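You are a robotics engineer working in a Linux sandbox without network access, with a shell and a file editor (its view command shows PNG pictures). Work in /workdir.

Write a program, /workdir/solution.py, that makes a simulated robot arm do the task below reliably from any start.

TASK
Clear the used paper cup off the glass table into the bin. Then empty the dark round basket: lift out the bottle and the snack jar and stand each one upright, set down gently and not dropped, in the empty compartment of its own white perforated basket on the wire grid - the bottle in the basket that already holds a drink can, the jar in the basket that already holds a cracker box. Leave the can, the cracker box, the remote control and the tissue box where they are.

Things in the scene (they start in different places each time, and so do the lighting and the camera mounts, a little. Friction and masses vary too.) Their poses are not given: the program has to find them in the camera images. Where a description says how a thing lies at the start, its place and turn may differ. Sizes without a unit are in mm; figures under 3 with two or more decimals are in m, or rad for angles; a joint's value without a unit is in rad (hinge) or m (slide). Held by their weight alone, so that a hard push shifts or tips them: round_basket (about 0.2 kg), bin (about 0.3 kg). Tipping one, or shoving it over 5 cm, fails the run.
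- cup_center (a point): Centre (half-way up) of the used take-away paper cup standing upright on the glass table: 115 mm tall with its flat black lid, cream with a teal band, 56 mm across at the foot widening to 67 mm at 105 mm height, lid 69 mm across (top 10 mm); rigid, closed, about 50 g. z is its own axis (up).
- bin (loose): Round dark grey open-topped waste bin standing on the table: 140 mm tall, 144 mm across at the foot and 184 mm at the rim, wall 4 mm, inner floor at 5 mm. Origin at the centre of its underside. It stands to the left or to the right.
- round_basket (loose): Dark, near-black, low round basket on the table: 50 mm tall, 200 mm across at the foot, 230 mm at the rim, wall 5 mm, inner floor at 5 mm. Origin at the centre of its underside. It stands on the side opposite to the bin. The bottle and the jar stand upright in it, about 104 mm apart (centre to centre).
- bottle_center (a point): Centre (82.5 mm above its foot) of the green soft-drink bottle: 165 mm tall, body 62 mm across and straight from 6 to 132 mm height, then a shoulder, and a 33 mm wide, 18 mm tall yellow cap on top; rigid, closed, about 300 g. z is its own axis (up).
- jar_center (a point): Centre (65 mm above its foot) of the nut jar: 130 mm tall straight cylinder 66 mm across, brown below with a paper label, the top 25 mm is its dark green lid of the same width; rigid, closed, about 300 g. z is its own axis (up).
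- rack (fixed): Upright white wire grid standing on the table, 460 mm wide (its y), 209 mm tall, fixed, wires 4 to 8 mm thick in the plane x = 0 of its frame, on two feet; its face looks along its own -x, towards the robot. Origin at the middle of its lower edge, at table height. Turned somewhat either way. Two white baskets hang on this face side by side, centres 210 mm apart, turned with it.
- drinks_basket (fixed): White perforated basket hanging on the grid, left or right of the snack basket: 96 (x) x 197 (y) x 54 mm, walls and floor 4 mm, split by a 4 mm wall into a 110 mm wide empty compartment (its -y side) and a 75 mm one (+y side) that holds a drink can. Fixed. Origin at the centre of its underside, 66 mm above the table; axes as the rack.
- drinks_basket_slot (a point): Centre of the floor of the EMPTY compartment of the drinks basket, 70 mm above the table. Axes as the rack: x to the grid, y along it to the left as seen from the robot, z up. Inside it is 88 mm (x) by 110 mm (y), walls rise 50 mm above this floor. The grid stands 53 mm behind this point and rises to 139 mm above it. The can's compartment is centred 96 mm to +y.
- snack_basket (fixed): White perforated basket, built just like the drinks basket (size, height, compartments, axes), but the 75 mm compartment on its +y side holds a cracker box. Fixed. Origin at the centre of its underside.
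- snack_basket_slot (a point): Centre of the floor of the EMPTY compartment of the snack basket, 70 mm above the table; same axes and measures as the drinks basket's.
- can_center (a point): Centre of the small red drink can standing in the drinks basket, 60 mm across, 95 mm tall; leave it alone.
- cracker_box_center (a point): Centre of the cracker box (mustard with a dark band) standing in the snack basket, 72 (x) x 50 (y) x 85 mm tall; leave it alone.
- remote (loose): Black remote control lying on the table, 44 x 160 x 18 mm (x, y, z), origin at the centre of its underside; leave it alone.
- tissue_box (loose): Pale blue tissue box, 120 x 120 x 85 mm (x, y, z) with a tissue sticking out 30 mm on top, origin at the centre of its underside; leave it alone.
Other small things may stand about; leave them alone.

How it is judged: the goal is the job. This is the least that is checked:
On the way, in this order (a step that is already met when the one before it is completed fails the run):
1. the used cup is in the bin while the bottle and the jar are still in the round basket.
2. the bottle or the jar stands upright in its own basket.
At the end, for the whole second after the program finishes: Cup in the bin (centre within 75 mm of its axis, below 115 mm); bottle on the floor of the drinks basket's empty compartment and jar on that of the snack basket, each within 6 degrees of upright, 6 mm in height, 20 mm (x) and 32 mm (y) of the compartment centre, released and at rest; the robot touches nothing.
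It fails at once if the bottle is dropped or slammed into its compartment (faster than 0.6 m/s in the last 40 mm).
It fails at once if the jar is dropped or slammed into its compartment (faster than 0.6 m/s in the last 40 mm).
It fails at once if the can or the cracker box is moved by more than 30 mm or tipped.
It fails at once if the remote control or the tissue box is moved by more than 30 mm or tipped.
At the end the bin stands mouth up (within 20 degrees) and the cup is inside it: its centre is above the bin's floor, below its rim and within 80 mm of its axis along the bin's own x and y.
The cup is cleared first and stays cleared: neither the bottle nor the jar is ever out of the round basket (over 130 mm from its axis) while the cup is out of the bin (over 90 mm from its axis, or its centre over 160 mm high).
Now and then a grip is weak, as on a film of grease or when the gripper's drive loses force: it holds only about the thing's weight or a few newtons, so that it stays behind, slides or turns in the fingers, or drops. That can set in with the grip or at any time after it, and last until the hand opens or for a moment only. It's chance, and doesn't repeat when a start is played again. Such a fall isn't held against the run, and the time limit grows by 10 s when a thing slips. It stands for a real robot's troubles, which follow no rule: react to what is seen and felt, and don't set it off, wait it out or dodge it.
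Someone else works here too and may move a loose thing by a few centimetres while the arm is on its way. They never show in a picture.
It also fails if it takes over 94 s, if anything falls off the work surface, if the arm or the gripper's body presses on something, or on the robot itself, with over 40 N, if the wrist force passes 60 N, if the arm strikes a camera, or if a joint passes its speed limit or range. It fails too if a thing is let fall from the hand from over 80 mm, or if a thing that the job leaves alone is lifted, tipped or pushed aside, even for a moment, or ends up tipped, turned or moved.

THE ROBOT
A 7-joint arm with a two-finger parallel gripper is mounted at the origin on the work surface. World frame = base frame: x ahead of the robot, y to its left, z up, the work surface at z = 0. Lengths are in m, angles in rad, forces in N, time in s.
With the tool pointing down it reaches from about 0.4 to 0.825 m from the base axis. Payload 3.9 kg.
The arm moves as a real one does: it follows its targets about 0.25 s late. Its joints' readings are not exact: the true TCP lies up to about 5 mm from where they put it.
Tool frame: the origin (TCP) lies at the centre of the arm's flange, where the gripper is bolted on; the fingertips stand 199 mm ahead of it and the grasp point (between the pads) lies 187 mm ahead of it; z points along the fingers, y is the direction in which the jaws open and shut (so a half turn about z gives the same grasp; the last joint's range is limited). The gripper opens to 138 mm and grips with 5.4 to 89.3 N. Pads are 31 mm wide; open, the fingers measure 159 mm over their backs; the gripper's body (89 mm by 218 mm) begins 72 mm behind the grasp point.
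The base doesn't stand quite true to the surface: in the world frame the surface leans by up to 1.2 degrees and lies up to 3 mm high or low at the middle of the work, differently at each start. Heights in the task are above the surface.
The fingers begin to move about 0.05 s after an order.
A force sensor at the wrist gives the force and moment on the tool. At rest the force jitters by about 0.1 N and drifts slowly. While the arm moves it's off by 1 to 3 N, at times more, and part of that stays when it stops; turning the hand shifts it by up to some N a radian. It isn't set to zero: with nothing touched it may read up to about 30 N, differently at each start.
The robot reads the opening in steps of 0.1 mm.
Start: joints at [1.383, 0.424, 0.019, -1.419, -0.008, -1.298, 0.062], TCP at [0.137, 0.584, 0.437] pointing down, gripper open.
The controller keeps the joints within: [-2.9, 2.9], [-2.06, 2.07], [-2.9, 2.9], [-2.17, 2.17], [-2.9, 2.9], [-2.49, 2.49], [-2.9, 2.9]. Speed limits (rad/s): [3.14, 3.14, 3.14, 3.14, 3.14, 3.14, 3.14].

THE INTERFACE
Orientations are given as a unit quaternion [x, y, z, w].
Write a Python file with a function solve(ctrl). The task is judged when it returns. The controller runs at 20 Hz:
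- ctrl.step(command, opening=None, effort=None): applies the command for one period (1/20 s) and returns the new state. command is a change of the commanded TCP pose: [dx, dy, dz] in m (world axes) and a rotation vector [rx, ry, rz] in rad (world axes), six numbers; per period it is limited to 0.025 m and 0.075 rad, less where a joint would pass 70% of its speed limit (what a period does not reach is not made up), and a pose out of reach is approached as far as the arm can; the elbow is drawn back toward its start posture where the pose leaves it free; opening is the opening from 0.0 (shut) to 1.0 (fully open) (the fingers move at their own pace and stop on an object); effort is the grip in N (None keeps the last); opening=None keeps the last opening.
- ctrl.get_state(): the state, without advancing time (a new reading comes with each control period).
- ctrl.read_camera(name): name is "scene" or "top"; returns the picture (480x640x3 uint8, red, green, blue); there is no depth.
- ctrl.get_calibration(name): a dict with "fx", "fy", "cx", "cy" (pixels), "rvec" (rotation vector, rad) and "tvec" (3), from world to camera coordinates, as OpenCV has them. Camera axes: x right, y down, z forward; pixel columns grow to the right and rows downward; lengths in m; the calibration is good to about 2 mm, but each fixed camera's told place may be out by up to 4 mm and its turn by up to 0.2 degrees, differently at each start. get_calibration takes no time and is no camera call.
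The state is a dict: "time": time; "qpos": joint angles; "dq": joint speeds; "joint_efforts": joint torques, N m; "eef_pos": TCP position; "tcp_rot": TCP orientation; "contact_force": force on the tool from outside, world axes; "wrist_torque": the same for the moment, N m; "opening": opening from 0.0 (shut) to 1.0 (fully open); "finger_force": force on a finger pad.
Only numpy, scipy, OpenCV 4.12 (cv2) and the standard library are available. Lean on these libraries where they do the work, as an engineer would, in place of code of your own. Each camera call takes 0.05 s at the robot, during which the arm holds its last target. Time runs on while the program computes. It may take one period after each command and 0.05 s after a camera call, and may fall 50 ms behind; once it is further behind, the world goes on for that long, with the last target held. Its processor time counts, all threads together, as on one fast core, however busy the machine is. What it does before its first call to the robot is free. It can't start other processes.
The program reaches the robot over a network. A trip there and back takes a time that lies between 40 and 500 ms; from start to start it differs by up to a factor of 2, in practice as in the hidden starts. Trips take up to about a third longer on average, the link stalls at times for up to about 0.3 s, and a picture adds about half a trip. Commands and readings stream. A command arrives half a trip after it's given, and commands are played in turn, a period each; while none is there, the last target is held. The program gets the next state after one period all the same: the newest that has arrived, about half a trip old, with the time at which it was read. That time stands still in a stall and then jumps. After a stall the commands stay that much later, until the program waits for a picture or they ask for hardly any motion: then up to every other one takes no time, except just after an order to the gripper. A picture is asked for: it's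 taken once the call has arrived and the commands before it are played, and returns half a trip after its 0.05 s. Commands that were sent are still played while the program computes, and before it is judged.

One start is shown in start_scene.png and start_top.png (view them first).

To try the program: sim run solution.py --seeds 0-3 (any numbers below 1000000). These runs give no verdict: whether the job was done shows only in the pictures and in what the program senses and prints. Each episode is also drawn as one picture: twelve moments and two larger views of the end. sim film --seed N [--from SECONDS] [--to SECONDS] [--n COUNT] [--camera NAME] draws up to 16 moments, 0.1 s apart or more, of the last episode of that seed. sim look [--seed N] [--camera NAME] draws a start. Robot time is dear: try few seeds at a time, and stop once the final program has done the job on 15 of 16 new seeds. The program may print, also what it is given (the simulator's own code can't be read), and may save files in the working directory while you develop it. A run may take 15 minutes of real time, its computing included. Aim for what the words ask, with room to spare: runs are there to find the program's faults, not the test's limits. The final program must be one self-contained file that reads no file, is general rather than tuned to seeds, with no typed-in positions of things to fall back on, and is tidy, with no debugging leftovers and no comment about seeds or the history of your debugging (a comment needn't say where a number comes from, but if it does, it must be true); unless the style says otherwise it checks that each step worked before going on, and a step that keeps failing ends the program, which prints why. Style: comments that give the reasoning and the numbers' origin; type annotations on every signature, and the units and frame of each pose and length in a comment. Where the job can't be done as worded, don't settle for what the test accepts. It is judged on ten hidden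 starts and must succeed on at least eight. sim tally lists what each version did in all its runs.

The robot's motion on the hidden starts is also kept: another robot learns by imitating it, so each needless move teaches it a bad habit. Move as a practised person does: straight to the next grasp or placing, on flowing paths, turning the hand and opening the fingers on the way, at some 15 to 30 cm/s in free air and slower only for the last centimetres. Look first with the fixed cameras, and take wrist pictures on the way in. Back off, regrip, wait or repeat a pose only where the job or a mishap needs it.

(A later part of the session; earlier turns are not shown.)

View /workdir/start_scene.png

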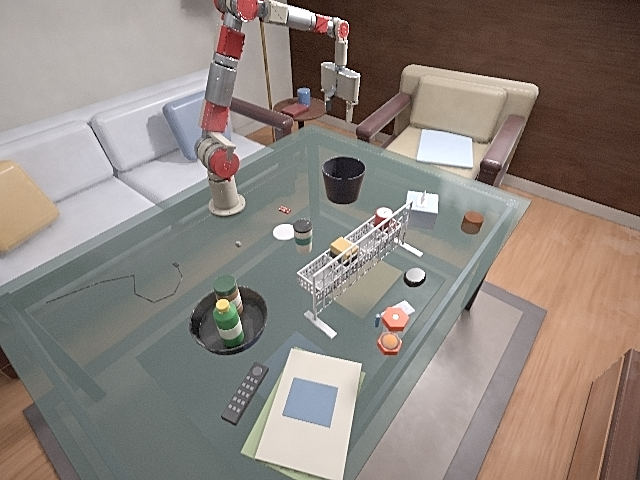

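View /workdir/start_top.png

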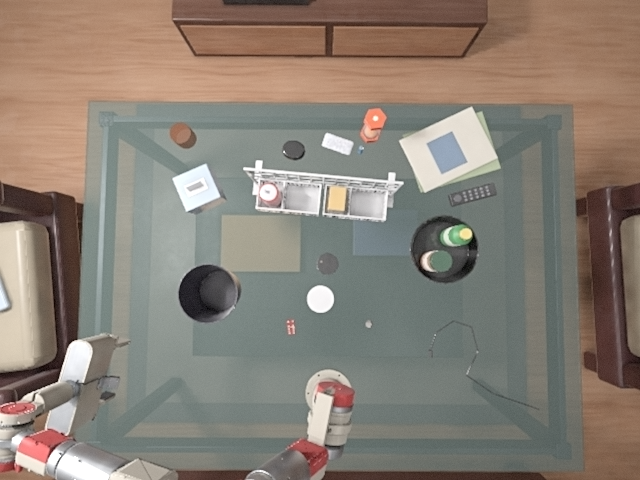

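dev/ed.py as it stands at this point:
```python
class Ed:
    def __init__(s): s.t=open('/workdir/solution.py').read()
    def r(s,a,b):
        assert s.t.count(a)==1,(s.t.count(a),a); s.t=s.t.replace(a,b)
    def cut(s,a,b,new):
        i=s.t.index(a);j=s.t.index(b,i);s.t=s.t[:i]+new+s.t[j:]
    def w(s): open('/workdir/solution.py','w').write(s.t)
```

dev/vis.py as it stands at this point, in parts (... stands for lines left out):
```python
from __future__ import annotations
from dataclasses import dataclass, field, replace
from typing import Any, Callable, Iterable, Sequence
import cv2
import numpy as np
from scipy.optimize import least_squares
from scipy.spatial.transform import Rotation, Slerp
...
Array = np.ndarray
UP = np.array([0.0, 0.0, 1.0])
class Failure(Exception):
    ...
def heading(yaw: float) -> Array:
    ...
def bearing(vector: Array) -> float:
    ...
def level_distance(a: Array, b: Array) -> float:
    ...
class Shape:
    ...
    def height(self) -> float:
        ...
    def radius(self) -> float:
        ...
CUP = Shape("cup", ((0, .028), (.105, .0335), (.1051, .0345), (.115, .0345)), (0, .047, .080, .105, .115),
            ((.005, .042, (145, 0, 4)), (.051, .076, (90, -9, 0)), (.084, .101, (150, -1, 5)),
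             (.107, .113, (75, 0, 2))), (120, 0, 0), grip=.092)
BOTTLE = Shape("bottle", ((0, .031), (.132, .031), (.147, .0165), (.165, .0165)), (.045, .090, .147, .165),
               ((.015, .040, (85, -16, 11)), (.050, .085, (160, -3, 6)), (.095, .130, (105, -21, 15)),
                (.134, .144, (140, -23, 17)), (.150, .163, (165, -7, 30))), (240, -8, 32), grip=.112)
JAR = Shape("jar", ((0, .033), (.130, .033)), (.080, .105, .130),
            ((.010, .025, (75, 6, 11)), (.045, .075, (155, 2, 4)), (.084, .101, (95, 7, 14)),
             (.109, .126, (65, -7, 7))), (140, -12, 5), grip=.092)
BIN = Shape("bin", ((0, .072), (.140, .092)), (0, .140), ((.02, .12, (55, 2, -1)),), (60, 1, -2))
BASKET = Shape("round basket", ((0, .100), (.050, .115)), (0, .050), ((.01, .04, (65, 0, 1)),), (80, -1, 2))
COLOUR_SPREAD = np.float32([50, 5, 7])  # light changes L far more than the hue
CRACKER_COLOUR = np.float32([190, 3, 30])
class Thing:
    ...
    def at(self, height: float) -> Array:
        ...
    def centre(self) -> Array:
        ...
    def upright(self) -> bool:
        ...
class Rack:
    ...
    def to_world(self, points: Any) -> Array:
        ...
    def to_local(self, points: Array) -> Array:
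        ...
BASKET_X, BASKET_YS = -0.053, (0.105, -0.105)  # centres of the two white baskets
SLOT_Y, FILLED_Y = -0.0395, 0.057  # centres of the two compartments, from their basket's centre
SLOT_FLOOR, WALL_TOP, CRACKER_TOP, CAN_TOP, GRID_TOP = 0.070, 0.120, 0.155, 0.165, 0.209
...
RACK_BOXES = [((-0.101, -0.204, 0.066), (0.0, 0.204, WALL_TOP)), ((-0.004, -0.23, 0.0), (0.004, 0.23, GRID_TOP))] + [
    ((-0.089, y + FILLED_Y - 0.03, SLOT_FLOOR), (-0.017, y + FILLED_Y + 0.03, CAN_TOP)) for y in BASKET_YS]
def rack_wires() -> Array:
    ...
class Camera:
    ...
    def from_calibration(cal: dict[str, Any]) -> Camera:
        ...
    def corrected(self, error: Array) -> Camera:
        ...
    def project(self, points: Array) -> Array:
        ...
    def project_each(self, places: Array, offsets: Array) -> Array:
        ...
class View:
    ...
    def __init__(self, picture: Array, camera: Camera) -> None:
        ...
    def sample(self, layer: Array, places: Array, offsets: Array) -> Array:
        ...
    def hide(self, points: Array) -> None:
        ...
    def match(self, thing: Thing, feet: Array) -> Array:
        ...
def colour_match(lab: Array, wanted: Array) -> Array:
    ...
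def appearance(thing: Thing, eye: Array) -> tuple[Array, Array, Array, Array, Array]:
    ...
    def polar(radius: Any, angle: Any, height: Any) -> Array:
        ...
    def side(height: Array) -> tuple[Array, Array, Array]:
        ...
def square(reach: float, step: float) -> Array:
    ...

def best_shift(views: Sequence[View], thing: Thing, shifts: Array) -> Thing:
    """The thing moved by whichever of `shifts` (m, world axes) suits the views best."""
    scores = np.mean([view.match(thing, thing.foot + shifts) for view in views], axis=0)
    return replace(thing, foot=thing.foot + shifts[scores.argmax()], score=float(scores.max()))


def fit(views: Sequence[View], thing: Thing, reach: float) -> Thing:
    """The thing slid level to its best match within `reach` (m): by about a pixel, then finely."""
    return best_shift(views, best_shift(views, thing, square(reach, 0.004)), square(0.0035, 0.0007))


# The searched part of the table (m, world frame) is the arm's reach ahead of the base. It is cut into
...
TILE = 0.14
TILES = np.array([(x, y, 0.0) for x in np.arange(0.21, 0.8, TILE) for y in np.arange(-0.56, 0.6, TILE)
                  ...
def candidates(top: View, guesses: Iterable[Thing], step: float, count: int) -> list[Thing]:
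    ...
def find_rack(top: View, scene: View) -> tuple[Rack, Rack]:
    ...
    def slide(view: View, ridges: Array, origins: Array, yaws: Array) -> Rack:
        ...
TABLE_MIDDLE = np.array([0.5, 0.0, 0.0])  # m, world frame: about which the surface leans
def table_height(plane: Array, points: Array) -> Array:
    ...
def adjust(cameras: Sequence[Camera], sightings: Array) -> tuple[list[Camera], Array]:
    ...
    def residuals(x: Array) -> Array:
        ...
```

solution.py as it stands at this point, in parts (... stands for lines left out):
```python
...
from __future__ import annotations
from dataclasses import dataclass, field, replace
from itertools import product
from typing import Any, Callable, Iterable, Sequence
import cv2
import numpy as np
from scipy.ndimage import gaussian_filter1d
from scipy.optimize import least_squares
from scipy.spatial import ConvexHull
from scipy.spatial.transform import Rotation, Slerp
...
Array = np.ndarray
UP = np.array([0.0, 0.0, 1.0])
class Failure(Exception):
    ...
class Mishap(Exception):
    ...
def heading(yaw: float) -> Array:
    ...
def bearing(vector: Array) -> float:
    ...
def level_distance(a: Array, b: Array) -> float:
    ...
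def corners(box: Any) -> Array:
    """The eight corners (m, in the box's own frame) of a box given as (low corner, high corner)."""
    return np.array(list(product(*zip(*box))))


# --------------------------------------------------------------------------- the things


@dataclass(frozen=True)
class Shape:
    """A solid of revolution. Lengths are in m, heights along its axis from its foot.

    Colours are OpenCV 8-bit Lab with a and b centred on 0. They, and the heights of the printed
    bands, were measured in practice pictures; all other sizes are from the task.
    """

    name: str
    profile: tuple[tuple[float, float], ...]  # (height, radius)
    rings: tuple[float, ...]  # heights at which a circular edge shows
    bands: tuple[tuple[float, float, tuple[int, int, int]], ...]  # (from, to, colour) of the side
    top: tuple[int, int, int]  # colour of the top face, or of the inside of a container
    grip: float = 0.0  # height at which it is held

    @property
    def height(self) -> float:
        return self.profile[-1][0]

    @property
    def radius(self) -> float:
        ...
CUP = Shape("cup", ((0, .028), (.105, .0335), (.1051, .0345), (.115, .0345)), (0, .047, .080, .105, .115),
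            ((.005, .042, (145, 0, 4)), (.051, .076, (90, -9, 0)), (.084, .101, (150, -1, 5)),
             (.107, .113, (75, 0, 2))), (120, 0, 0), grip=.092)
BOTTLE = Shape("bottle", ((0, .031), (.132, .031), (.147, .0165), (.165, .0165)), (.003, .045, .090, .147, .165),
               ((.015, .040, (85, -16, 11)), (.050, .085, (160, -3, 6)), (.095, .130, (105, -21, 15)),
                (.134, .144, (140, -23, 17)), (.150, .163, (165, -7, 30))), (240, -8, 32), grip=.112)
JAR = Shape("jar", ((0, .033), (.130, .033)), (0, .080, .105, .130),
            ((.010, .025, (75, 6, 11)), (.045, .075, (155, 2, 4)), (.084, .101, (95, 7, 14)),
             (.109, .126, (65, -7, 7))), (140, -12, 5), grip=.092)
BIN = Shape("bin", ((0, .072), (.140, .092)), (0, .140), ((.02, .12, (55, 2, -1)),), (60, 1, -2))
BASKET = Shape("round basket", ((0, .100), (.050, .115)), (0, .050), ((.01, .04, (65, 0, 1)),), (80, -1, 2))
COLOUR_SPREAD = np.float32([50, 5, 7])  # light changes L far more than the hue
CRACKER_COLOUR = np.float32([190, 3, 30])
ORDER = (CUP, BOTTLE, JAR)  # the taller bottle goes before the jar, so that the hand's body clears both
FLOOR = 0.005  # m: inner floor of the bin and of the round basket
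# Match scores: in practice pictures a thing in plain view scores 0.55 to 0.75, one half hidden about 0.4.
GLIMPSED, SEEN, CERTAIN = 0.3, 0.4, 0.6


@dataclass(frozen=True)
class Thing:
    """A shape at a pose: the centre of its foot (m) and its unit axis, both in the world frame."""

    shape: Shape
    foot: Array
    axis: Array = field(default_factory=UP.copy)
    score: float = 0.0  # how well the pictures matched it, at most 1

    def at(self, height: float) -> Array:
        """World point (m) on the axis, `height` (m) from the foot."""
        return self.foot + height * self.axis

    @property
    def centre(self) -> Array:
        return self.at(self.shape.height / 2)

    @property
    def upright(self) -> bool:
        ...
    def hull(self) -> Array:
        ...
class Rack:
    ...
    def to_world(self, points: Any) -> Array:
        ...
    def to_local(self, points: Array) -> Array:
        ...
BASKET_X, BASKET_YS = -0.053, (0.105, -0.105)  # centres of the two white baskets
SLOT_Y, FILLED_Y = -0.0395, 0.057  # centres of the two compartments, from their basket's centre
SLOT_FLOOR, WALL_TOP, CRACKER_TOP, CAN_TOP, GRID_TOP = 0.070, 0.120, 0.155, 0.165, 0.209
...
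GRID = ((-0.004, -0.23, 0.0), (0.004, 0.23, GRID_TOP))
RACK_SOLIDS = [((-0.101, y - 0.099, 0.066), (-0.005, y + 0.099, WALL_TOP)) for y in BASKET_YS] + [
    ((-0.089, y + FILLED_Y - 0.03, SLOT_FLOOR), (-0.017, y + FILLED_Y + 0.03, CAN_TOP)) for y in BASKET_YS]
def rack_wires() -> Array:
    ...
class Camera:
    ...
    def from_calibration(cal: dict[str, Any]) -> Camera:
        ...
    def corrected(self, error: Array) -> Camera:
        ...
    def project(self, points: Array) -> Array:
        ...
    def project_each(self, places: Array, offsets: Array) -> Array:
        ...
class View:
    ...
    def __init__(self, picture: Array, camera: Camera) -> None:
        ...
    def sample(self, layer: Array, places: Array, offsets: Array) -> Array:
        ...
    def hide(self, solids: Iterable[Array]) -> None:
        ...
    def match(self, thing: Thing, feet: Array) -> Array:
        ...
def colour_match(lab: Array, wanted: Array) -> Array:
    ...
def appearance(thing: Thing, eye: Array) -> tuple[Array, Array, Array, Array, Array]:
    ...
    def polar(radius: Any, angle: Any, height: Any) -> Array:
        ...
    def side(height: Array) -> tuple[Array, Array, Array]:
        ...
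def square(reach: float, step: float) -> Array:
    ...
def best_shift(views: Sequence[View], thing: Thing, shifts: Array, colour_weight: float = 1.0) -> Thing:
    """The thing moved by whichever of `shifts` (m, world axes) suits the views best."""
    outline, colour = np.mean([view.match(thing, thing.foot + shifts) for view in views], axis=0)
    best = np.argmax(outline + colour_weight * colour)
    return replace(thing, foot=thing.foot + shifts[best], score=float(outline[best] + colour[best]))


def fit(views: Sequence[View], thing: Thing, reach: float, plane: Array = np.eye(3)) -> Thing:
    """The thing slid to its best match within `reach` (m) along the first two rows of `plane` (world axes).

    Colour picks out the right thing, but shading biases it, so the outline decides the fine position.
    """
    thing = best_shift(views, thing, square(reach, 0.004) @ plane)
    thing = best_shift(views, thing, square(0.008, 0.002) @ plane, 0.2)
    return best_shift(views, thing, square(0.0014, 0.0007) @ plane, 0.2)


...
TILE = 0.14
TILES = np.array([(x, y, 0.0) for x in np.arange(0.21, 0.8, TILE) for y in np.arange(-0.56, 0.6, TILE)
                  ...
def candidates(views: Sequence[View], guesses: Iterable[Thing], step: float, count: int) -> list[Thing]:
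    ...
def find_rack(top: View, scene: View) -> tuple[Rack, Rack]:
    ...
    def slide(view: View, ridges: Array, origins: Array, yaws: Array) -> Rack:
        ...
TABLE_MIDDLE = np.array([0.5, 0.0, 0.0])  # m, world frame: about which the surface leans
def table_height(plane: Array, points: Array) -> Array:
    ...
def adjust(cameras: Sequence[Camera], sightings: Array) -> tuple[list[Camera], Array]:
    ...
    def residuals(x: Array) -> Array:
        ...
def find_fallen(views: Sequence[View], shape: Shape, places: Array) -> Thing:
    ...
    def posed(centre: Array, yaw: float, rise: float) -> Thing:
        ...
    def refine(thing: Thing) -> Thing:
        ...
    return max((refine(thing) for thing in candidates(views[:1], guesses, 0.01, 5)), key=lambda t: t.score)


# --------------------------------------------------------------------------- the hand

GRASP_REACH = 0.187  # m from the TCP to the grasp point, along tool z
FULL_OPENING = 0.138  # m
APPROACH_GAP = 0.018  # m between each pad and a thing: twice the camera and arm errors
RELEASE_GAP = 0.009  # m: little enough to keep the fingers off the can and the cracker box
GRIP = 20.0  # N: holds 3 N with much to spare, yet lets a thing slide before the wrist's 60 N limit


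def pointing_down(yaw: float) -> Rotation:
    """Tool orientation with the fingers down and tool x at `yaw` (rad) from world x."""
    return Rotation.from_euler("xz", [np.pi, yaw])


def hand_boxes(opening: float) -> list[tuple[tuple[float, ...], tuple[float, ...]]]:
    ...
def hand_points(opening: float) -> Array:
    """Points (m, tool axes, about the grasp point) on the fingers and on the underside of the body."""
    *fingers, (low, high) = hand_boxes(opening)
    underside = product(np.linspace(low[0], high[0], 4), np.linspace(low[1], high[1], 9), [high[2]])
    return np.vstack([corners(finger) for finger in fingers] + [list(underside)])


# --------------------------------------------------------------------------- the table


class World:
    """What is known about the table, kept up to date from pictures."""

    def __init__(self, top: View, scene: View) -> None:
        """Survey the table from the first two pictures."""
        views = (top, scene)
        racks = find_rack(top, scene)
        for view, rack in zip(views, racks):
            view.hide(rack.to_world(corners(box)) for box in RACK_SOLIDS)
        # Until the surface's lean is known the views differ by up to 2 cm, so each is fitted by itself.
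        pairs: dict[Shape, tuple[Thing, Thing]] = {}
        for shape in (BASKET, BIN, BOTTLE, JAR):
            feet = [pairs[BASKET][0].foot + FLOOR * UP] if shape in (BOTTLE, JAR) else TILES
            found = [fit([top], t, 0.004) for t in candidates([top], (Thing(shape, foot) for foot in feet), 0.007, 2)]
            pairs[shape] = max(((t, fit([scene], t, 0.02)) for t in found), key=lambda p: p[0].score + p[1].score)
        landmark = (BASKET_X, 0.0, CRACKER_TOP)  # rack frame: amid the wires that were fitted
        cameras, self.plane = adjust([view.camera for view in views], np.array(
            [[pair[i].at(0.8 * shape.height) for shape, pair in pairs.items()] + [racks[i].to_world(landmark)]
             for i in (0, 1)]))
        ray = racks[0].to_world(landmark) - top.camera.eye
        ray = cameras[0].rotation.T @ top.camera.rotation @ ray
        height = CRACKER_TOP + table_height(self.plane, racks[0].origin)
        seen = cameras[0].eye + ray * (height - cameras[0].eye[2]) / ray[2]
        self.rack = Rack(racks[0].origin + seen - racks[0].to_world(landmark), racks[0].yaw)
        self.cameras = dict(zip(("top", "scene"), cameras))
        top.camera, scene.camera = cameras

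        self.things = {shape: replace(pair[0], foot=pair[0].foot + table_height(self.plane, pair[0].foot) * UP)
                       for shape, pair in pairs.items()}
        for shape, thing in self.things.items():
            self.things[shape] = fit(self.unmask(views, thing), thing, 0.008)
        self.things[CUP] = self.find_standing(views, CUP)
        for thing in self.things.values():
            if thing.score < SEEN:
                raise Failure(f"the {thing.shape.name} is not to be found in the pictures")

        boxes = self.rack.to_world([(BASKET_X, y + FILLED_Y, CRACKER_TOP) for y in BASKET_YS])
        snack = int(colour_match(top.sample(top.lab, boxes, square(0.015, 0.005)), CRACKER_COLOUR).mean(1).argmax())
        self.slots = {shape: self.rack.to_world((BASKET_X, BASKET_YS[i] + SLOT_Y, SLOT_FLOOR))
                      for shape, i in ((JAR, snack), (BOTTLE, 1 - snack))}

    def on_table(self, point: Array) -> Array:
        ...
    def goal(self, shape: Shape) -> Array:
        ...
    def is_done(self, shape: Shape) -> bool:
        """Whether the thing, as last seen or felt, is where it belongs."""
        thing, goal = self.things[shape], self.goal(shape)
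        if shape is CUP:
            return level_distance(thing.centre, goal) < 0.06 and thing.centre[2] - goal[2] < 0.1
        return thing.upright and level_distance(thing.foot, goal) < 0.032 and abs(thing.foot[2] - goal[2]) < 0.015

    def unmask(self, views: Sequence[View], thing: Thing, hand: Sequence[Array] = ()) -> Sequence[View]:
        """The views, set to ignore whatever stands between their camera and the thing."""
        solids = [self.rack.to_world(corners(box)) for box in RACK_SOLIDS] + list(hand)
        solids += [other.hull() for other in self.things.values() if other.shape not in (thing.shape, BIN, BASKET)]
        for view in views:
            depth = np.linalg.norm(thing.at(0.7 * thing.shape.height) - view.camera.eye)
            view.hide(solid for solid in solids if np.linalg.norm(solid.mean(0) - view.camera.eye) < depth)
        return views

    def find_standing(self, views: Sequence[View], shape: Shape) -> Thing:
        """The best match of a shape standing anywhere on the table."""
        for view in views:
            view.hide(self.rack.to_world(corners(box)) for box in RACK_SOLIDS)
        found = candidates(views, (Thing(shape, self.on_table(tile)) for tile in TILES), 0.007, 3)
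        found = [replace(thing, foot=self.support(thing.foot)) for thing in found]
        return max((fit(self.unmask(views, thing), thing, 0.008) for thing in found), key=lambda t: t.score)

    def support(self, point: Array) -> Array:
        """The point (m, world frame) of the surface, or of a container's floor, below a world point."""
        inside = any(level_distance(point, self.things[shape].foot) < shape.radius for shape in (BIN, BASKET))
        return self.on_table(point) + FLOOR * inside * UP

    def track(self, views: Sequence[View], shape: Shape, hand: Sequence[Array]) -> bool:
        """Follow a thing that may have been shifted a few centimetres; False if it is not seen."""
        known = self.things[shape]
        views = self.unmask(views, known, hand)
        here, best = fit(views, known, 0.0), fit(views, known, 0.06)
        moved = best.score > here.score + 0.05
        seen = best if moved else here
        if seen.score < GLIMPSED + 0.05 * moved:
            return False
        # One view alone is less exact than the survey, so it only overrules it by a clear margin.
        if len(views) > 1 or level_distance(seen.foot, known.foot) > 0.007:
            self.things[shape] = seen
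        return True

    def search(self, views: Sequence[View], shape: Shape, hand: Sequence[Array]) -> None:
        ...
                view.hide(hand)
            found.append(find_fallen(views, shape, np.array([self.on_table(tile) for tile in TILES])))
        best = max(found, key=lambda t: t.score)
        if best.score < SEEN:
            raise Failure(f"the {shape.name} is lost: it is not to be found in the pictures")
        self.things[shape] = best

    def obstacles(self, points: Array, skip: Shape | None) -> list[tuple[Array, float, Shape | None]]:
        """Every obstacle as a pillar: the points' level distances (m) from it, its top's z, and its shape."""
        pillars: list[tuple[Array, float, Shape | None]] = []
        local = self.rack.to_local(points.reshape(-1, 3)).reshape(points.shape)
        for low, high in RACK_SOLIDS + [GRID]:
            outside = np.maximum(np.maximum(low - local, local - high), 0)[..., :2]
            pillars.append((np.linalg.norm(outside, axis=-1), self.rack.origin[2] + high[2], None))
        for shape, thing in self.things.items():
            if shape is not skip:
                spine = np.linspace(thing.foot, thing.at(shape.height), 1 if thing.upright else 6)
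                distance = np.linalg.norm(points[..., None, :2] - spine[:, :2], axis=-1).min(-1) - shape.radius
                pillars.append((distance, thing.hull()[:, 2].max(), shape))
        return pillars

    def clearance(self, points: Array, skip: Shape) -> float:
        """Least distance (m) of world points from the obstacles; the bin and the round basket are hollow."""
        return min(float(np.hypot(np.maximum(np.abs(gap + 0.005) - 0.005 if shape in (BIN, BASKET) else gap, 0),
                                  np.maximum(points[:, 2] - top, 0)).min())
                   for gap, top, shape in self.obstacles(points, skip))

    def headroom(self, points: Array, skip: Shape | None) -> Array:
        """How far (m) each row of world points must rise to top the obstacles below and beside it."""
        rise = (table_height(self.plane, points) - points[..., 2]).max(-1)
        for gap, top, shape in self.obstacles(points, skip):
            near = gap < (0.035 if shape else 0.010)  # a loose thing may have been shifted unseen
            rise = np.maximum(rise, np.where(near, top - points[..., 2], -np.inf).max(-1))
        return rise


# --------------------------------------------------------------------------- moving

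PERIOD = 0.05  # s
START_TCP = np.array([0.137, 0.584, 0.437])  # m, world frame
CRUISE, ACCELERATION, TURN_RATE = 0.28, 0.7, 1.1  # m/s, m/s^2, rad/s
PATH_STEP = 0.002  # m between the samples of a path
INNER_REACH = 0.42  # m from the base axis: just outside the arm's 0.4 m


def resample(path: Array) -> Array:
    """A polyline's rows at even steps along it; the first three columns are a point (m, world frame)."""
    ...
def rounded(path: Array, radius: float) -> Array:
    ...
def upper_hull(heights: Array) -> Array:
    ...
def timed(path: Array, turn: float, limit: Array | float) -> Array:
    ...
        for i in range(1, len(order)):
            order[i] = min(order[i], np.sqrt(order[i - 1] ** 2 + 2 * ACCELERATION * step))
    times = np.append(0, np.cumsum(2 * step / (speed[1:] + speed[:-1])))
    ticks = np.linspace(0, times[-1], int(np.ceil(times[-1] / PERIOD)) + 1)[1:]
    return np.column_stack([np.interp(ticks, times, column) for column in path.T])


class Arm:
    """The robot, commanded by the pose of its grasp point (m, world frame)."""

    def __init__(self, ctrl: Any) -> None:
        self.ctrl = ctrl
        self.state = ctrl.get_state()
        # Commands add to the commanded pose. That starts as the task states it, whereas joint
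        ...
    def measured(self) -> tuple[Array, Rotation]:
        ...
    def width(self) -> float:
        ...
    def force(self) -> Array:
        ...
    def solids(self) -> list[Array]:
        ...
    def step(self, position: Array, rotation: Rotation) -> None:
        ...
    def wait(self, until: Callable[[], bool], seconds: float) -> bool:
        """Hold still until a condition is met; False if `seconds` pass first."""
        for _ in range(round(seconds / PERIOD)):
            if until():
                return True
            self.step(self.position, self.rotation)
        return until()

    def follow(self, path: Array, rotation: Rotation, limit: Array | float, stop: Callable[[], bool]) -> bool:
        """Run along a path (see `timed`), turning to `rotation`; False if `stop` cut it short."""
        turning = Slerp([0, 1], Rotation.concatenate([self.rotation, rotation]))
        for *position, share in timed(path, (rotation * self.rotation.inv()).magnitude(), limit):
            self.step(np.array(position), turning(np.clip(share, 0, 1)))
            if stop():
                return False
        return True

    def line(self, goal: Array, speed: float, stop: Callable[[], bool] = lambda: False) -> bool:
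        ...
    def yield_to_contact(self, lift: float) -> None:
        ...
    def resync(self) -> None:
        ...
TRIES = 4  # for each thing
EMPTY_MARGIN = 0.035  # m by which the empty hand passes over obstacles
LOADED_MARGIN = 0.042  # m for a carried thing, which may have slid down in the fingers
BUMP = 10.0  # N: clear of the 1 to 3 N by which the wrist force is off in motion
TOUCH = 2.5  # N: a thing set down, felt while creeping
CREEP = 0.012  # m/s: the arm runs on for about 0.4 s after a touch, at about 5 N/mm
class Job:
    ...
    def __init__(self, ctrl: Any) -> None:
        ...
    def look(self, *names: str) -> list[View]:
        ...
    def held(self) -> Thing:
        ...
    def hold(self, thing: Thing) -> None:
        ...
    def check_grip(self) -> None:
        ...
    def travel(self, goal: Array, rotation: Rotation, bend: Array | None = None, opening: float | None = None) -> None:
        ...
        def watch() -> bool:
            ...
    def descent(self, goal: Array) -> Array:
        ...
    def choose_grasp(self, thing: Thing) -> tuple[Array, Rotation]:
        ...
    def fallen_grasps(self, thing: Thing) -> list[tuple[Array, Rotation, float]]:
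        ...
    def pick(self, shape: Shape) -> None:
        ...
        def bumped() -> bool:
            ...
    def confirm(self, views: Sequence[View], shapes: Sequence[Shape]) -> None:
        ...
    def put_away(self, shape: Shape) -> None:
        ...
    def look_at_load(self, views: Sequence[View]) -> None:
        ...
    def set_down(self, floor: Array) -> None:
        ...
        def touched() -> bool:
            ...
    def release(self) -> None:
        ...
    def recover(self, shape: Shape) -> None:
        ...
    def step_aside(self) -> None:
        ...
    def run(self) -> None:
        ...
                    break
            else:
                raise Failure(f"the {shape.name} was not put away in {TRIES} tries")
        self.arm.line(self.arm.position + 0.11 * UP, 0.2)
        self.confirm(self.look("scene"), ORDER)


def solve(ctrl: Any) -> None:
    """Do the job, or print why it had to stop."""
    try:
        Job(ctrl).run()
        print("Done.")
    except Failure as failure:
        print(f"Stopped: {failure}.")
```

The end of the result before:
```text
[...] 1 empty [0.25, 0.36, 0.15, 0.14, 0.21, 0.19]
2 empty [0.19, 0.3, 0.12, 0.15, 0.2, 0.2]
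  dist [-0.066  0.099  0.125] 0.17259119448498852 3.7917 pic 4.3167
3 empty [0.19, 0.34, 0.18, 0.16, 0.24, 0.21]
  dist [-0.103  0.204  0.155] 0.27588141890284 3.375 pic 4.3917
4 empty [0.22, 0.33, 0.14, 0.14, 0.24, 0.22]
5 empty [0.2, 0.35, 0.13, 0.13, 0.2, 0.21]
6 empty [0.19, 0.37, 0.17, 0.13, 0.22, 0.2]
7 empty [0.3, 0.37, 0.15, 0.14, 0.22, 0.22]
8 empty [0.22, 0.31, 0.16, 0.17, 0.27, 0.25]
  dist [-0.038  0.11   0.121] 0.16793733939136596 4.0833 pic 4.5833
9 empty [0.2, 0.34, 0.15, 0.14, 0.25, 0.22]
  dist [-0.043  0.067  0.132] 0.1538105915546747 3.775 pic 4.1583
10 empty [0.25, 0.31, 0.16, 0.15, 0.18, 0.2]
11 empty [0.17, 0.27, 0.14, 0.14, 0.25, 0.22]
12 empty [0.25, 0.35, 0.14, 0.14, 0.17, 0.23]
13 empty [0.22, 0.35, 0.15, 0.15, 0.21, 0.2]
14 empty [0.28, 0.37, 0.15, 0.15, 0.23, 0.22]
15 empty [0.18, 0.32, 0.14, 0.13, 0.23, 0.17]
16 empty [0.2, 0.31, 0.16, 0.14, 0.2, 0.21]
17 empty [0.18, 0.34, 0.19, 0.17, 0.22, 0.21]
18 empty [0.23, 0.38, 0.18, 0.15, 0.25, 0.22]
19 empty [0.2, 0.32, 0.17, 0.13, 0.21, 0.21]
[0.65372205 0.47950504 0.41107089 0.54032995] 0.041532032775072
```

```bash
cd /workdir/dev; python3 - <<'E'
from ed import *
e=Ed()
e.r('''# Match scores: in practice pictures a thing in plain view scores 0.55 to 0.75, one half hidden about 0.4.
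GLIMPSED, SEEN, CERTAIN = 0.3, 0.4, 0.6
''','''# Match scores. In practice pictures a thing in plain view scores 0.55 to 0.75 and one that has been put
# away 0.37 or more, while the empty bin or an empty slot reaches 0.3 in the scene view.
GLIMPSED, SEEN, CERTAIN = 0.33, 0.39, 0.6
''')
e.r("def fit(views: Sequence[View], thing: Thing, reach: float, plane: Array = np.eye(3)) -> Thing:","def fit(views: Sequence[View], thing: Thing, reach: float) -> Thing:")
e.r("The thing slid to its best match within `reach` (m) along the first two rows of `plane` (world axes).","The thing slid level to its best match within about `reach` (m).")
e.t=e.t.replace(" @ plane)\n    thing",")\n    thing").replace(" @ plane, 0.2)",", 0.2)")
e.r('''APPROACH_GAP = 0.018  # m between each pad and a thing: twice the camera and arm errors
''','''APPROACH_GAP = 0.018  # m between each pad and a thing: twice the camera and arm errors
WIDE_GAP = 0.032  # m, for the cup where there is room: it stands free, so a late shift is caught too
''')
e.r("GRIP = 20.0  # N: holds 3 N with much to spare, yet lets a thing slide before the wrist's 60 N limit","GRIP = 17.0  # N: holds 3 N with much to spare, yet lets a jammed thing slide well below the wrist's 60 N")
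e.r('''def pointing_down(yaw''','''@dataclass(frozen=True)
class Grasp:
    """A grasp point (m) and tool orientation in the world frame, the opening (m) to come with, and a cost.

    The cost is in metres of clearance that are worth giving up to avoid this choice.
    """

    point: Array
    rotation: Rotation
    opening: float
    cost: float


def pointing_down(yaw''')
e.r('''

# --------------------------------------------------------------------------- the table
''','''

def awkwardness(point: Array, rotation: Rotation) -> float:
    """Cost (m, see Grasp) of a leaning tool pose with its grasp point at `point` (m, world frame)."""
    fingers = rotation.apply(UP)
    wrist = point - 0.35 * fingers  # the wrist joint is about 0.16 m behind the TCP, judged from pictures
    reach = np.hypot(*wrist[:2])
    out_of_reach = max(0.0, 0.42 - reach, reach - 0.76)
    outward = max(0.0, fingers @ heading(bearing(wrist)) - 0.3)  # this straightens the wrist into its singularity
    twist = (rotation * pointing_down(bearing(wrist)).inv()).magnitude()
    return 0.3 * out_of_reach + 0.03 * outward + 0.004 * twist + 0.1 * max(0.0, twist - 2.1)


# --------------------------------------------------------------------------- the table
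''')
e.r('''        ray = racks[0].to_world(landmark) - top.camera.eye
''','''        ray = racks[0].to_world(landmark) - top.camera.eye  # the rack goes where the corrected top view puts it
''')
e.r('''                raise Failure(f"the {thing.shape.name} is not to be found in the pictures")

''','''                raise Failure(f"the {thing.shape.name} is not to be found in the pictures")
        self.sightings: dict[Shape, tuple[Thing, Thing]] = {}
        for thing in self.things.values():
            self.remember(thing, scene)
        self.vacated = [self.things[shape].foot for shape in ORDER]  # known to be free of clutter

''')
e.cut("    def find_standing","    def support",'''    def find_standing(self, views: Sequence[View], shape: Shape) -> Thing:
        """The best match of a shape standing anywhere on the table."""
        for view in views:
            view.hide([self.rack.to_world(corners(box)) for box in RACK_SOLIDS] + self.others(shape))
        found = candidates(views, (Thing(shape, self.on_table(tile)) for tile in TILES), 0.007, 3)
        found = [replace(thing, foot=self.support(thing.foot)) for thing in found]
        return max((fit(self.unmask(views, thing), thing, 0.008) for thing in found), key=lambda t: t.score)

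''')
e.cut("    def unmask","        for view in views:\n            depth",'''    def others(self, shape: Shape) -> list[Array]:
        """The hulls (m, world frame) of the cup, the bottle and the jar, except the given one."""
        return [thing.hull() for thing in self.things.values() if thing.shape in ORDER and thing.shape is not shape]

    def unmask(self, views: Sequence[View], thing: Thing, hand: Sequence[Array] = ()) -> Sequence[View]:
        """The views, set to ignore whatever stands between their camera and the thing."""
        solids = [self.rack.to_world(corners(box)) for box in RACK_SOLIDS] + self.others(thing.shape) + list(hand)
''')
e.cut("    def track(","    def obstacles",'''    def remember(self, thing: Thing, scene: View) -> None:
        """Keep a thing found with both cameras, and how it looks to the scene camera alone."""
        self.things[thing.shape] = thing
        self.sightings[thing.shape] = (thing, fit(self.unmask([scene], thing), thing, 0.0))

    def track(self, scene: View, shape: Shape, hand: Sequence[Array], likeness: float = 0.7) -> bool:
        """Follow a thing that may have been shifted a few centimetres; the hand hides it from above.

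        False if it does not reach the share `likeness` of the score that it had in this view.
        """
        surveyed, before = self.sightings[shape]
        views = self.unmask([scene], before, hand)
        here, best = fit(views, before, 0.0), fit(views, before, 0.06)
        now = best if best.score > here.score + 0.03 else here
        if now.score < likeness * before.score:
            return False
        # Taking the shift cancels this view's own error. A very small one is only the fit's scatter.
        shift = now.foot - before.foot
        self.things[shape] = replace(surveyed, foot=surveyed.foot + shift * (np.linalg.norm(shift) > 0.008))
        return True

    def shows(self, scene: View, shape: Shape, hand: Sequence[Array]) -> bool:
        """Whether the picture shows a thing where it was put down."""
        thing = self.things[shape]
        return fit(self.unmask([scene], thing, hand), thing, 0.012).score > GLIMPSED

    def search(self, top: View, scene: View, shape: Shape, hand: Sequence[Array]) -> None:
        """Find a thing that was lost, wherever and however it now stands or lies."""
        views = (top, scene)
        for container in (self.things[BIN], self.things[BASKET]):
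            seen = fit(self.unmask(views, container, hand), container, 0.06)
            if seen.score > SEEN:
                self.remember(seen, scene)
        at_goal = Thing(shape, self.goal(shape))
        found = [fit(self.unmask(views, at_goal), at_goal, 0.032), self.find_standing(views, shape)]
        if max(thing.score for thing in found) < CERTAIN:
            top.hide(self.others(shape))
            scene.hide([self.rack.to_world(corners(box)) for box in RACK_SOLIDS] + self.others(shape))
            found.append(find_fallen(views, shape, np.array([self.on_table(tile) for tile in TILES])))
        best = max(found, key=lambda t: t.score)
        if best.score < SEEN:
            raise Failure(f"the {shape.name} is lost: it is not to be found in the pictures")
        self.remember(best, scene)

''')
e.r('''    def headroom(''','''    def roomiest(self, options: Sequence[Grasp], shape: Shape, load: Array = np.empty((0, 3))) -> Grasp:
        """The option that best trades its cost against room for the hand and for `load` (m, tool axes)."""
        rooms = np.array([self.clearance(g.point + g.rotation.apply(np.vstack([hand_points(g.opening), load])), shape)
                          for g in options])
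        best = int(np.argmax(np.minimum(rooms, 0.022) - [g.cost for g in options] - (rooms < 0.003)))
        if rooms[best] < 0.003:
            raise Failure(f"there is no room for the hand round the {shape.name}")
        return options[best]

    def choose_grasp(self, shape: Shape) -> Grasp:
        """How to grip a thing as it now stands or lies."""
        thing = self.things[shape]
        opening = 2 * (shape.radius + APPROACH_GAP)
        if thing.upright:
            # Jaws along the rack need no turn later, and an error that the cameras make at both the
            # pick and the slot then cancels in the slot's narrow direction.
            openings = [(opening, 0.004)] + [(2 * (shape.radius + WIDE_GAP), 0.0)] * (shape is CUP)
            options = [Grasp(thing.at(shape.grip), pointing_down(self.rack.yaw + turn), width, cost + 0.01 * abs(turn))
                       for turn in np.radians(np.arange(-90, 91, 6)) for width, cost in openings]
            return self.roomiest(options, shape)
        # The fingers lean toward the foot of a fallen bottle or jar, so that the turn which stands
        # it up is shared between the pick and the set-down. The cup may stay on its side.
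        best_lean = 0.0 if shape is CUP else np.arccos(thing.axis[2]) / 2
        leans = np.radians((-30, -15, 0, 15, 30) if shape is CUP else (0, 15, 30, 45, 55))
        point = thing.at(shape.height / 2 + (0.005 if shape is CUP else 0.015))
        options = []
        for lean, flip in product(leans, (0.0, np.pi)):
            yaw = bearing(thing.axis)
            rotation = Rotation.from_rotvec(lean * heading(yaw + np.pi / 2)) * pointing_down(yaw + flip)
            options.append(Grasp(point, rotation, opening, awkwardness(point, rotation) + 0.01 * abs(lean - best_lean)))
        return self.roomiest(options, shape)

    def choose_standing(self, load: Thing, now: Rotation) -> Grasp:
        """A hand pose that stands a load (in tool axes) upright, on a spot where one of the things stood or lay."""
        erect = Rotation.align_vectors(UP, now.apply(load.axis))[0] * now
        spots = [self.support(spot) for spot in [self.things[load.shape].centre] + self.vacated]
        options = []
        for spot, turn in product(spots, np.radians(np.arange(-180, 180, 15))):
            rotation = Rotation.from_rotvec(turn * UP) * erect
            point = spot - rotation.apply(load.foot)
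            cost = awkwardness(point, rotation) + 0.003 * abs(turn) + 0.01 * level_distance(spot, spots[0])
            options.append(Grasp(point, rotation, 2 * (load.shape.radius + APPROACH_GAP), cost))
        return self.roomiest(options, load.shape, load.hull())

    def headroom(''')
e.cut("CRUISE, ACC","class Arm:",'''CRUISE, ACCELERATION = 0.28, 0.7  # m/s, m/s^2
PATH_STEP = 0.002  # m between the samples of a path
INNER_REACH = 0.42  # m from the base axis: just outside the arm's 0.4 m
# A path's rows are the grasp point (m, world frame) and the turn made so far, times this lever (m/rad).
# One speed along it thus limits moving and turning alike.
LEVER = 0.2


def resample(path: Array) -> Array:
    """A path's rows at even steps along it."""
    length = np.append(0, np.cumsum(np.linalg.norm(np.diff(path, axis=0), axis=1) + 1e-9))
    steps = np.linspace(0, length[-1], max(3, int(length[-1] / PATH_STEP)))
    return np.column_stack([np.interp(steps, length, column) for column in path.T])


def rounded(path: Array, radius: float) -> Array:
    """A path resampled, with its corners smoothed over about `radius` (m) and its ends kept."""
    path = resample(path)
    pad = int(4 * radius / PATH_STEP) + 1
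    padded = np.pad(path, ((pad, pad), (0, 0)), mode="reflect", reflect_type="odd")
    return resample(gaussian_filter1d(padded, radius / PATH_STEP, axis=0)[pad:-pad])


def upper_hull(heights: Array) -> Array:
    """The taut string over evenly spaced heights (m): the shortest way over them."""
    index = np.arange(len(heights))
    points = np.vstack([np.column_stack([index, heights]), [(0, -1), (index[-1], -1)]])
    knots = np.sort([i for i in ConvexHull(points).vertices if i < len(heights)])
    return np.interp(index, knots, heights[knots])


def timed(path: Array, limit: Array | float) -> Array:
    """The rows of an evenly sampled path to command period by period, from rest to rest.

    `limit` (m/s) caps the speed, over all or at each sample.
    """
    step = max(np.linalg.norm(path[1] - path[0]), 1e-6)
    curvature = np.linalg.norm(np.gradient(np.gradient(path, axis=0), axis=0), axis=1) / step ** 2
    speed = np.minimum(limit, np.sqrt(ACCELERATION / (curvature + 1e-6)))
    speed[[0, -1]] = 0
    for order in (speed, speed[::-1]):
        for i in range(1, len(order)):
            order[i] = min(order[i], np.sqrt(order[i - 1] ** 2 + 2 * ACCELERATION * step))
    times = np.append(0, np.cumsum(2 * step / (speed[1:] + speed[:-1])))
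    ticks = np.linspace(0, times[-1], int(np.ceil(times[-1] / PERIOD)) + 1)[1:]
    return np.column_stack([np.interp(ticks, times, column) for column in path.T])


def never() -> bool:
    """The condition for a move or a wait that is to run its full length."""
    return False


''')
e.cut("    def follow(","def solve(",'''    def turn_to(self, rotation: Rotation) -> float:
        """The turn from the commanded orientation to another (world frame), as a path counts it (m)."""
        return LEVER * (rotation * self.rotation.inv()).magnitude()

    def follow(self, path: Array, rotation: Rotation, limit: Array | float, stop: Callable[[], bool]) -> bool:
        """Run along a path at up to `limit` (m/s), turning to `rotation`; False if `stop` cut it short."""
        turning = Slerp([0, 1], Rotation.concatenate([self.rotation, rotation]))
        for row in timed(path, limit):
            self.step(row[:3], turning(np.clip((row[3] + 1e-9) / (path[-1, 3] + 1e-9), 0, 1)))
            if stop():
                return False
        return True

    def descent(self, goal: Array, rotation: Rotation) -> Array:
        """The path to a pose (m, world frame) below or above the hand; a level correction comes first."""
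        turn = self.turn_to(rotation)
        return rounded(np.array([[*self.position, 0], [*goal[:2], self.position[2], turn], [*goal, turn]]), 0.007)

    def yield_to_contact(self, lift: float) -> None:
        """Take back the commands that ran on past a contact, and rise by `lift` (m) from where it was."""
        rise = self.measured()[0][2] + lift - self.position[2]
        periods = int(abs(rise) / 0.02) + 1  # within the limit of 0.025 m a period
        for _ in range(periods):
            self.step(self.position + rise / periods * UP, self.rotation)

    def resync(self) -> None:
        """Come to rest; if the commanded pose was not reached, take the reading for it, as the robot does."""
        self.wait(never, 0.5)
        self.wait(lambda: np.abs(self.state["dq"]).max() < 0.08, 1.0)
        position, rotation = self.measured()
        if np.linalg.norm(position - self.position) + self.turn_to(rotation) > 0.012:
            self.position, self.rotation = position, rotation


# --------------------------------------------------------------------------- the job

TRIES = 5  # for each thing
EMPTY_MARGIN = 0.035  # m by which the empty hand passes over obstacles
LOADED_MARGIN = 0.055  # m for a carried thing: it can slide down about 50 mm and still be held
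BUMP = 8.0  # N: clear of the 1 to 3 N by which the wrist force is off in motion
TOUCH = 2.5  # N: a thing's weight leaving the wrist, felt while creeping
CREEP = 0.012  # m/s: the arm runs on for about 0.3 s after a touch, at some 5 N/mm


class Job:
    """Sees, moves and checks, one thing after the other."""

    def __init__(self, ctrl: Any) -> None:
        self.ctrl = ctrl
        self.world = World(*(View(ctrl.read_camera(name), Camera.from_calibration(ctrl.get_calibration(name)))
                             for name in ("top", "scene")))
        self.arm = Arm(ctrl)
        self.load: Thing | None = None  # the held thing, in tool axes about the grasp point
        self.grip_width = 0.0  # m, when the load was gripped
        self.slid = False  # whether the grip has been felt to change since
        self.unconfirmed: Shape | None = None  # put down, but not yet seen there

    def look(self, name: str) -> View:
        """Take a picture, and the arm's state that goes with it."""
        view = View(self.ctrl.read_camera(name), self.world.cameras[name])
        self.arm.state = self.ctrl.get_state()
        return view

    def check_grip(self) -> None:
        """Note a change in the grip, and raise a Mishap once the fingers are empty."""
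        if self.load is None:
            return
        if self.arm.width < 0.02:  # narrower than the bottle's cap
            raise Slip(self.load.shape, "it slipped from the fingers")
        self.slid |= abs(self.arm.width - self.grip_width) > 0.002 or self.arm.state["finger_force"] < GRIP / 2

    def route(self, goal: Array, rotation: Rotation, opening: float, bend: Array | None = None) -> Array:
        """The shortest smooth path over the obstacles and down to a pose (m, world frame).

        It leaves room for the fingers at `opening` (m) and curves toward `bend` (m, world frame).
        """
        arm, start = self.arm, self.arm.position
        t = np.linspace(0, 1, 60)[:, None]
        bend = (start + goal) / 2 if bend is None else bend
        way = (1 - t) ** 2 * start + 2 * t * (1 - t) * bend + t ** 2 * goal
        radius = np.hypot(way[:, 0], way[:, 1])
        way[:, :2] *= np.maximum(1, min(INNER_REACH, radius[0], radius[-1]) / radius)[:, None]
        share = 3 * t[:, 0] ** 2 - 2 * t[:, 0] ** 3
        turns = Slerp([0, 1], Rotation.concatenate([arm.rotation, rotation]))(share).as_matrix()
        body = np.vstack([hand_points(arm.width), self.load.hull() if self.load else hand_points(opening)])
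        rise = self.world.headroom(way[:, None] + body @ turns.transpose(0, 2, 1), self.load and self.load.shape)
        heights = way[:, 2] + rise + (LOADED_MARGIN if self.load else EMPTY_MARGIN)
        heights[[0, -1]] = np.maximum(heights[[0, -1]], (start[2], goal[2]))
        way[:, 2] = upper_hull(heights)
        turn = arm.turn_to(rotation)
        return rounded(np.vstack([[*start, 0], np.column_stack([way, share * turn]), [*goal, turn]]), 0.018)

    def travel(self, path: Array, rotation: Rotation, opening: float, shape: Shape) -> None:
        """Follow a route in free air on the way to or with `shape`; the fingers take `opening` (m) once clear."""
        arm, start, resting = self.arm, self.arm.position, self.arm.force

        def bumped() -> bool:
            nonlocal resting
            if np.linalg.norm(arm.measured()[0] - start) < 0.012:
                resting = arm.force  # the hand may still be pressing on what it gripped or set down
            if level_distance(arm.measured()[0], start) > 0.02:
                arm.opening = opening
            self.check_grip()
            return np.linalg.norm(arm.force - resting) > 2.5 * BUMP

        if not arm.follow(path, rotation, CRUISE, bumped):
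            arm.resync()
            raise Mishap(shape, "the hand bumped into something")
        arm.opening = opening

    def pick(self, shape: Shape) -> None:
        """Go to a thing, see whether it has been moved meanwhile, and grip it."""
        arm, world = self.arm, self.world
        grasp = world.choose_grasp(shape)
        # The last picture is taken as late as can be: with the fingertips 20 mm above the thing.
        hover = np.append(grasp.point[:2], world.things[shape].hull()[:, 2].max() + 0.032)
        self.travel(self.route(hover, grasp.rotation, grasp.opening), grasp.rotation, grasp.opening, shape)
        if not world.things[shape].upright:
            arm.resync()  # leaning poses lie near the arm's limits
        scene = self.look("scene")
        self.confirm(scene)
        for neighbour in (BASKET, JAR) if shape is BOTTLE else ():
            world.track(scene, neighbour, arm.solids())
        if not world.track(scene, shape, arm.solids()):
            raise Mishap(shape, "it is not where it was")
        if level_distance(world.things[shape].centre, hover) > 0.001:
            grasp = world.choose_grasp(shape)
        arm.opening, resting = grasp.opening, arm.force

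        def bumped() -> bool:
            return np.linalg.norm(arm.force - resting) > BUMP

        def arrived() -> bool:
            # The fingers take long enough to close for the arm to make up its last millimetres.
            return np.linalg.norm(arm.measured()[0] - grasp.point) < 0.018

        if not (arm.follow(arm.descent(grasp.point, grasp.rotation), grasp.rotation, 0.11, bumped)
                and arm.wait(lambda: arrived() or bumped(), 1.2) and not bumped()):
            arm.yield_to_contact(0.015)
            raise Mishap(shape, "the hand did not get down round it")
        self.grip(world.things[shape])

    def grip(self, thing: Thing) -> None:
        """Close the fingers on a thing (world frame) and check that they hold it squarely."""
        arm, diameter = self.arm, 2 * thing.shape.radius
        arm.opening = 0.0
        firm = arm.wait(lambda: arm.state["finger_force"] > 0.7 * GRIP and arm.width < diameter + 0.002, 1.2)
        if abs(arm.width - diameter) > (0.005 if thing.upright else 0.01):
            raise Mishap(thing.shape, f"the fingers closed to {arm.width * 1000:.0f} mm, not squarely on it")
        if not firm:
            raise Slip(thing.shape, "the grip is weak")
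        position, rotation = arm.measured()
        foot, axis = rotation.inv().apply([thing.foot - position, thing.axis]) * [1, 0, 1]  # the jaws centre it in y
        self.load = replace(thing, foot=foot, axis=axis / np.linalg.norm(axis))
        self.grip_width, self.slid = arm.width, False

    def release(self) -> None:
        """Open the fingers just clear of the load."""
        self.arm.opening = 2 * (self.load.shape.radius + RELEASE_GAP)
        self.load = None

    def bin_cup(self) -> None:
        """Carry the cup to the bin, see whether the bin has been moved, and let go just above its floor."""
        arm, world = self.arm, self.world
        # The cup's turn is free, so the hand only makes half of the arm's swing, back toward the rack's line.
        yaw = bearing(arm.rotation.apply([1, 0, 0]))
        rotation = pointing_down(yaw if self.load.axis[2] < -0.9 else bearing(world.goal(CUP)))
        lowest = rotation.apply(self.load.hull())[:, 2].min()

        def grasp_point(height: float) -> Array:
            """Where the hand holds the cup centred in the bin, `height` (m) above its floor."""
            level = world.goal(CUP) - rotation.apply(self.load.centre) * [1, 1, 0]
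            return level + max(height - lowest, 0.085) * UP  # the body then stays 17 mm above the rim

        self.travel(self.route(grasp_point(BIN.height + 0.035), rotation, 0.0), rotation, 0.0, CUP)
        if not world.track(self.look("scene"), BIN, arm.solids() + [self.carried().hull()]):
            raise Mishap(CUP, "the bin is not where it was")
        resting = arm.force

        def landed() -> bool:
            self.check_grip()
            return arm.force[2] - resting[2] > BUMP

        path = arm.descent(grasp_point(0.012), rotation)
        if not arm.follow(path, rotation, np.interp(path[:, 2] - path[-1, 2], (0.01, 0.05), (0.08, 0.18)), landed):
            arm.yield_to_contact(0.0)
            if arm.position[2] - path[-1, 2] > 0.06:  # higher than a cup that slid down could land
                raise Mishap(CUP, "it met the bin's rim")
        arm.wait(landed, 0.15)
        self.release()
        arm.wait(never, 0.15)  # the fingers are quicker than the arm, so it need not see them open
        world.things[CUP], self.unconfirmed = Thing(CUP, world.goal(CUP)), CUP

    def carried(self) -> Thing:
        """The load in the world frame, as the arm's last reading puts it."""
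        position, rotation = self.arm.measured()
        return replace(self.load, foot=position + rotation.apply(self.load.foot), axis=rotation.apply(self.load.axis))

    def lower(self, path: Array, rotation: Rotation, floor_z: float, limit: Array) -> Array | None:
        """Follow a path until the load is felt to land, at about grasp height `floor_z` (m, world frame).

        Returns None when it stands. If it meets something 42 mm or more too early, as on a slot's
        50 mm rim, the hand backs off, and the level direction (world axes) to that contact is returned.
        """
        arm = self.arm
        resting = arm.state

        def touched() -> bool:
            self.check_grip()
            creeping = arm.measured()[0][2] - floor_z < 0.015
            return arm.force[2] - resting["contact_force"][2] > (TOUCH if creeping else 0.7 * BUMP)

        if arm.follow(path, rotation, limit, touched) and not arm.wait(touched, 0.6):
            raise Mishap(self.load.shape, "no floor was felt under it")
        if arm.measured()[0][2] - floor_z < 0.042:
            self.release()
            arm.yield_to_contact(0.0)
            arm.wait(never, 0.15)
            return None
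        raise Mishap(self.load.shape, "rim")

''')
e.w()
E
```

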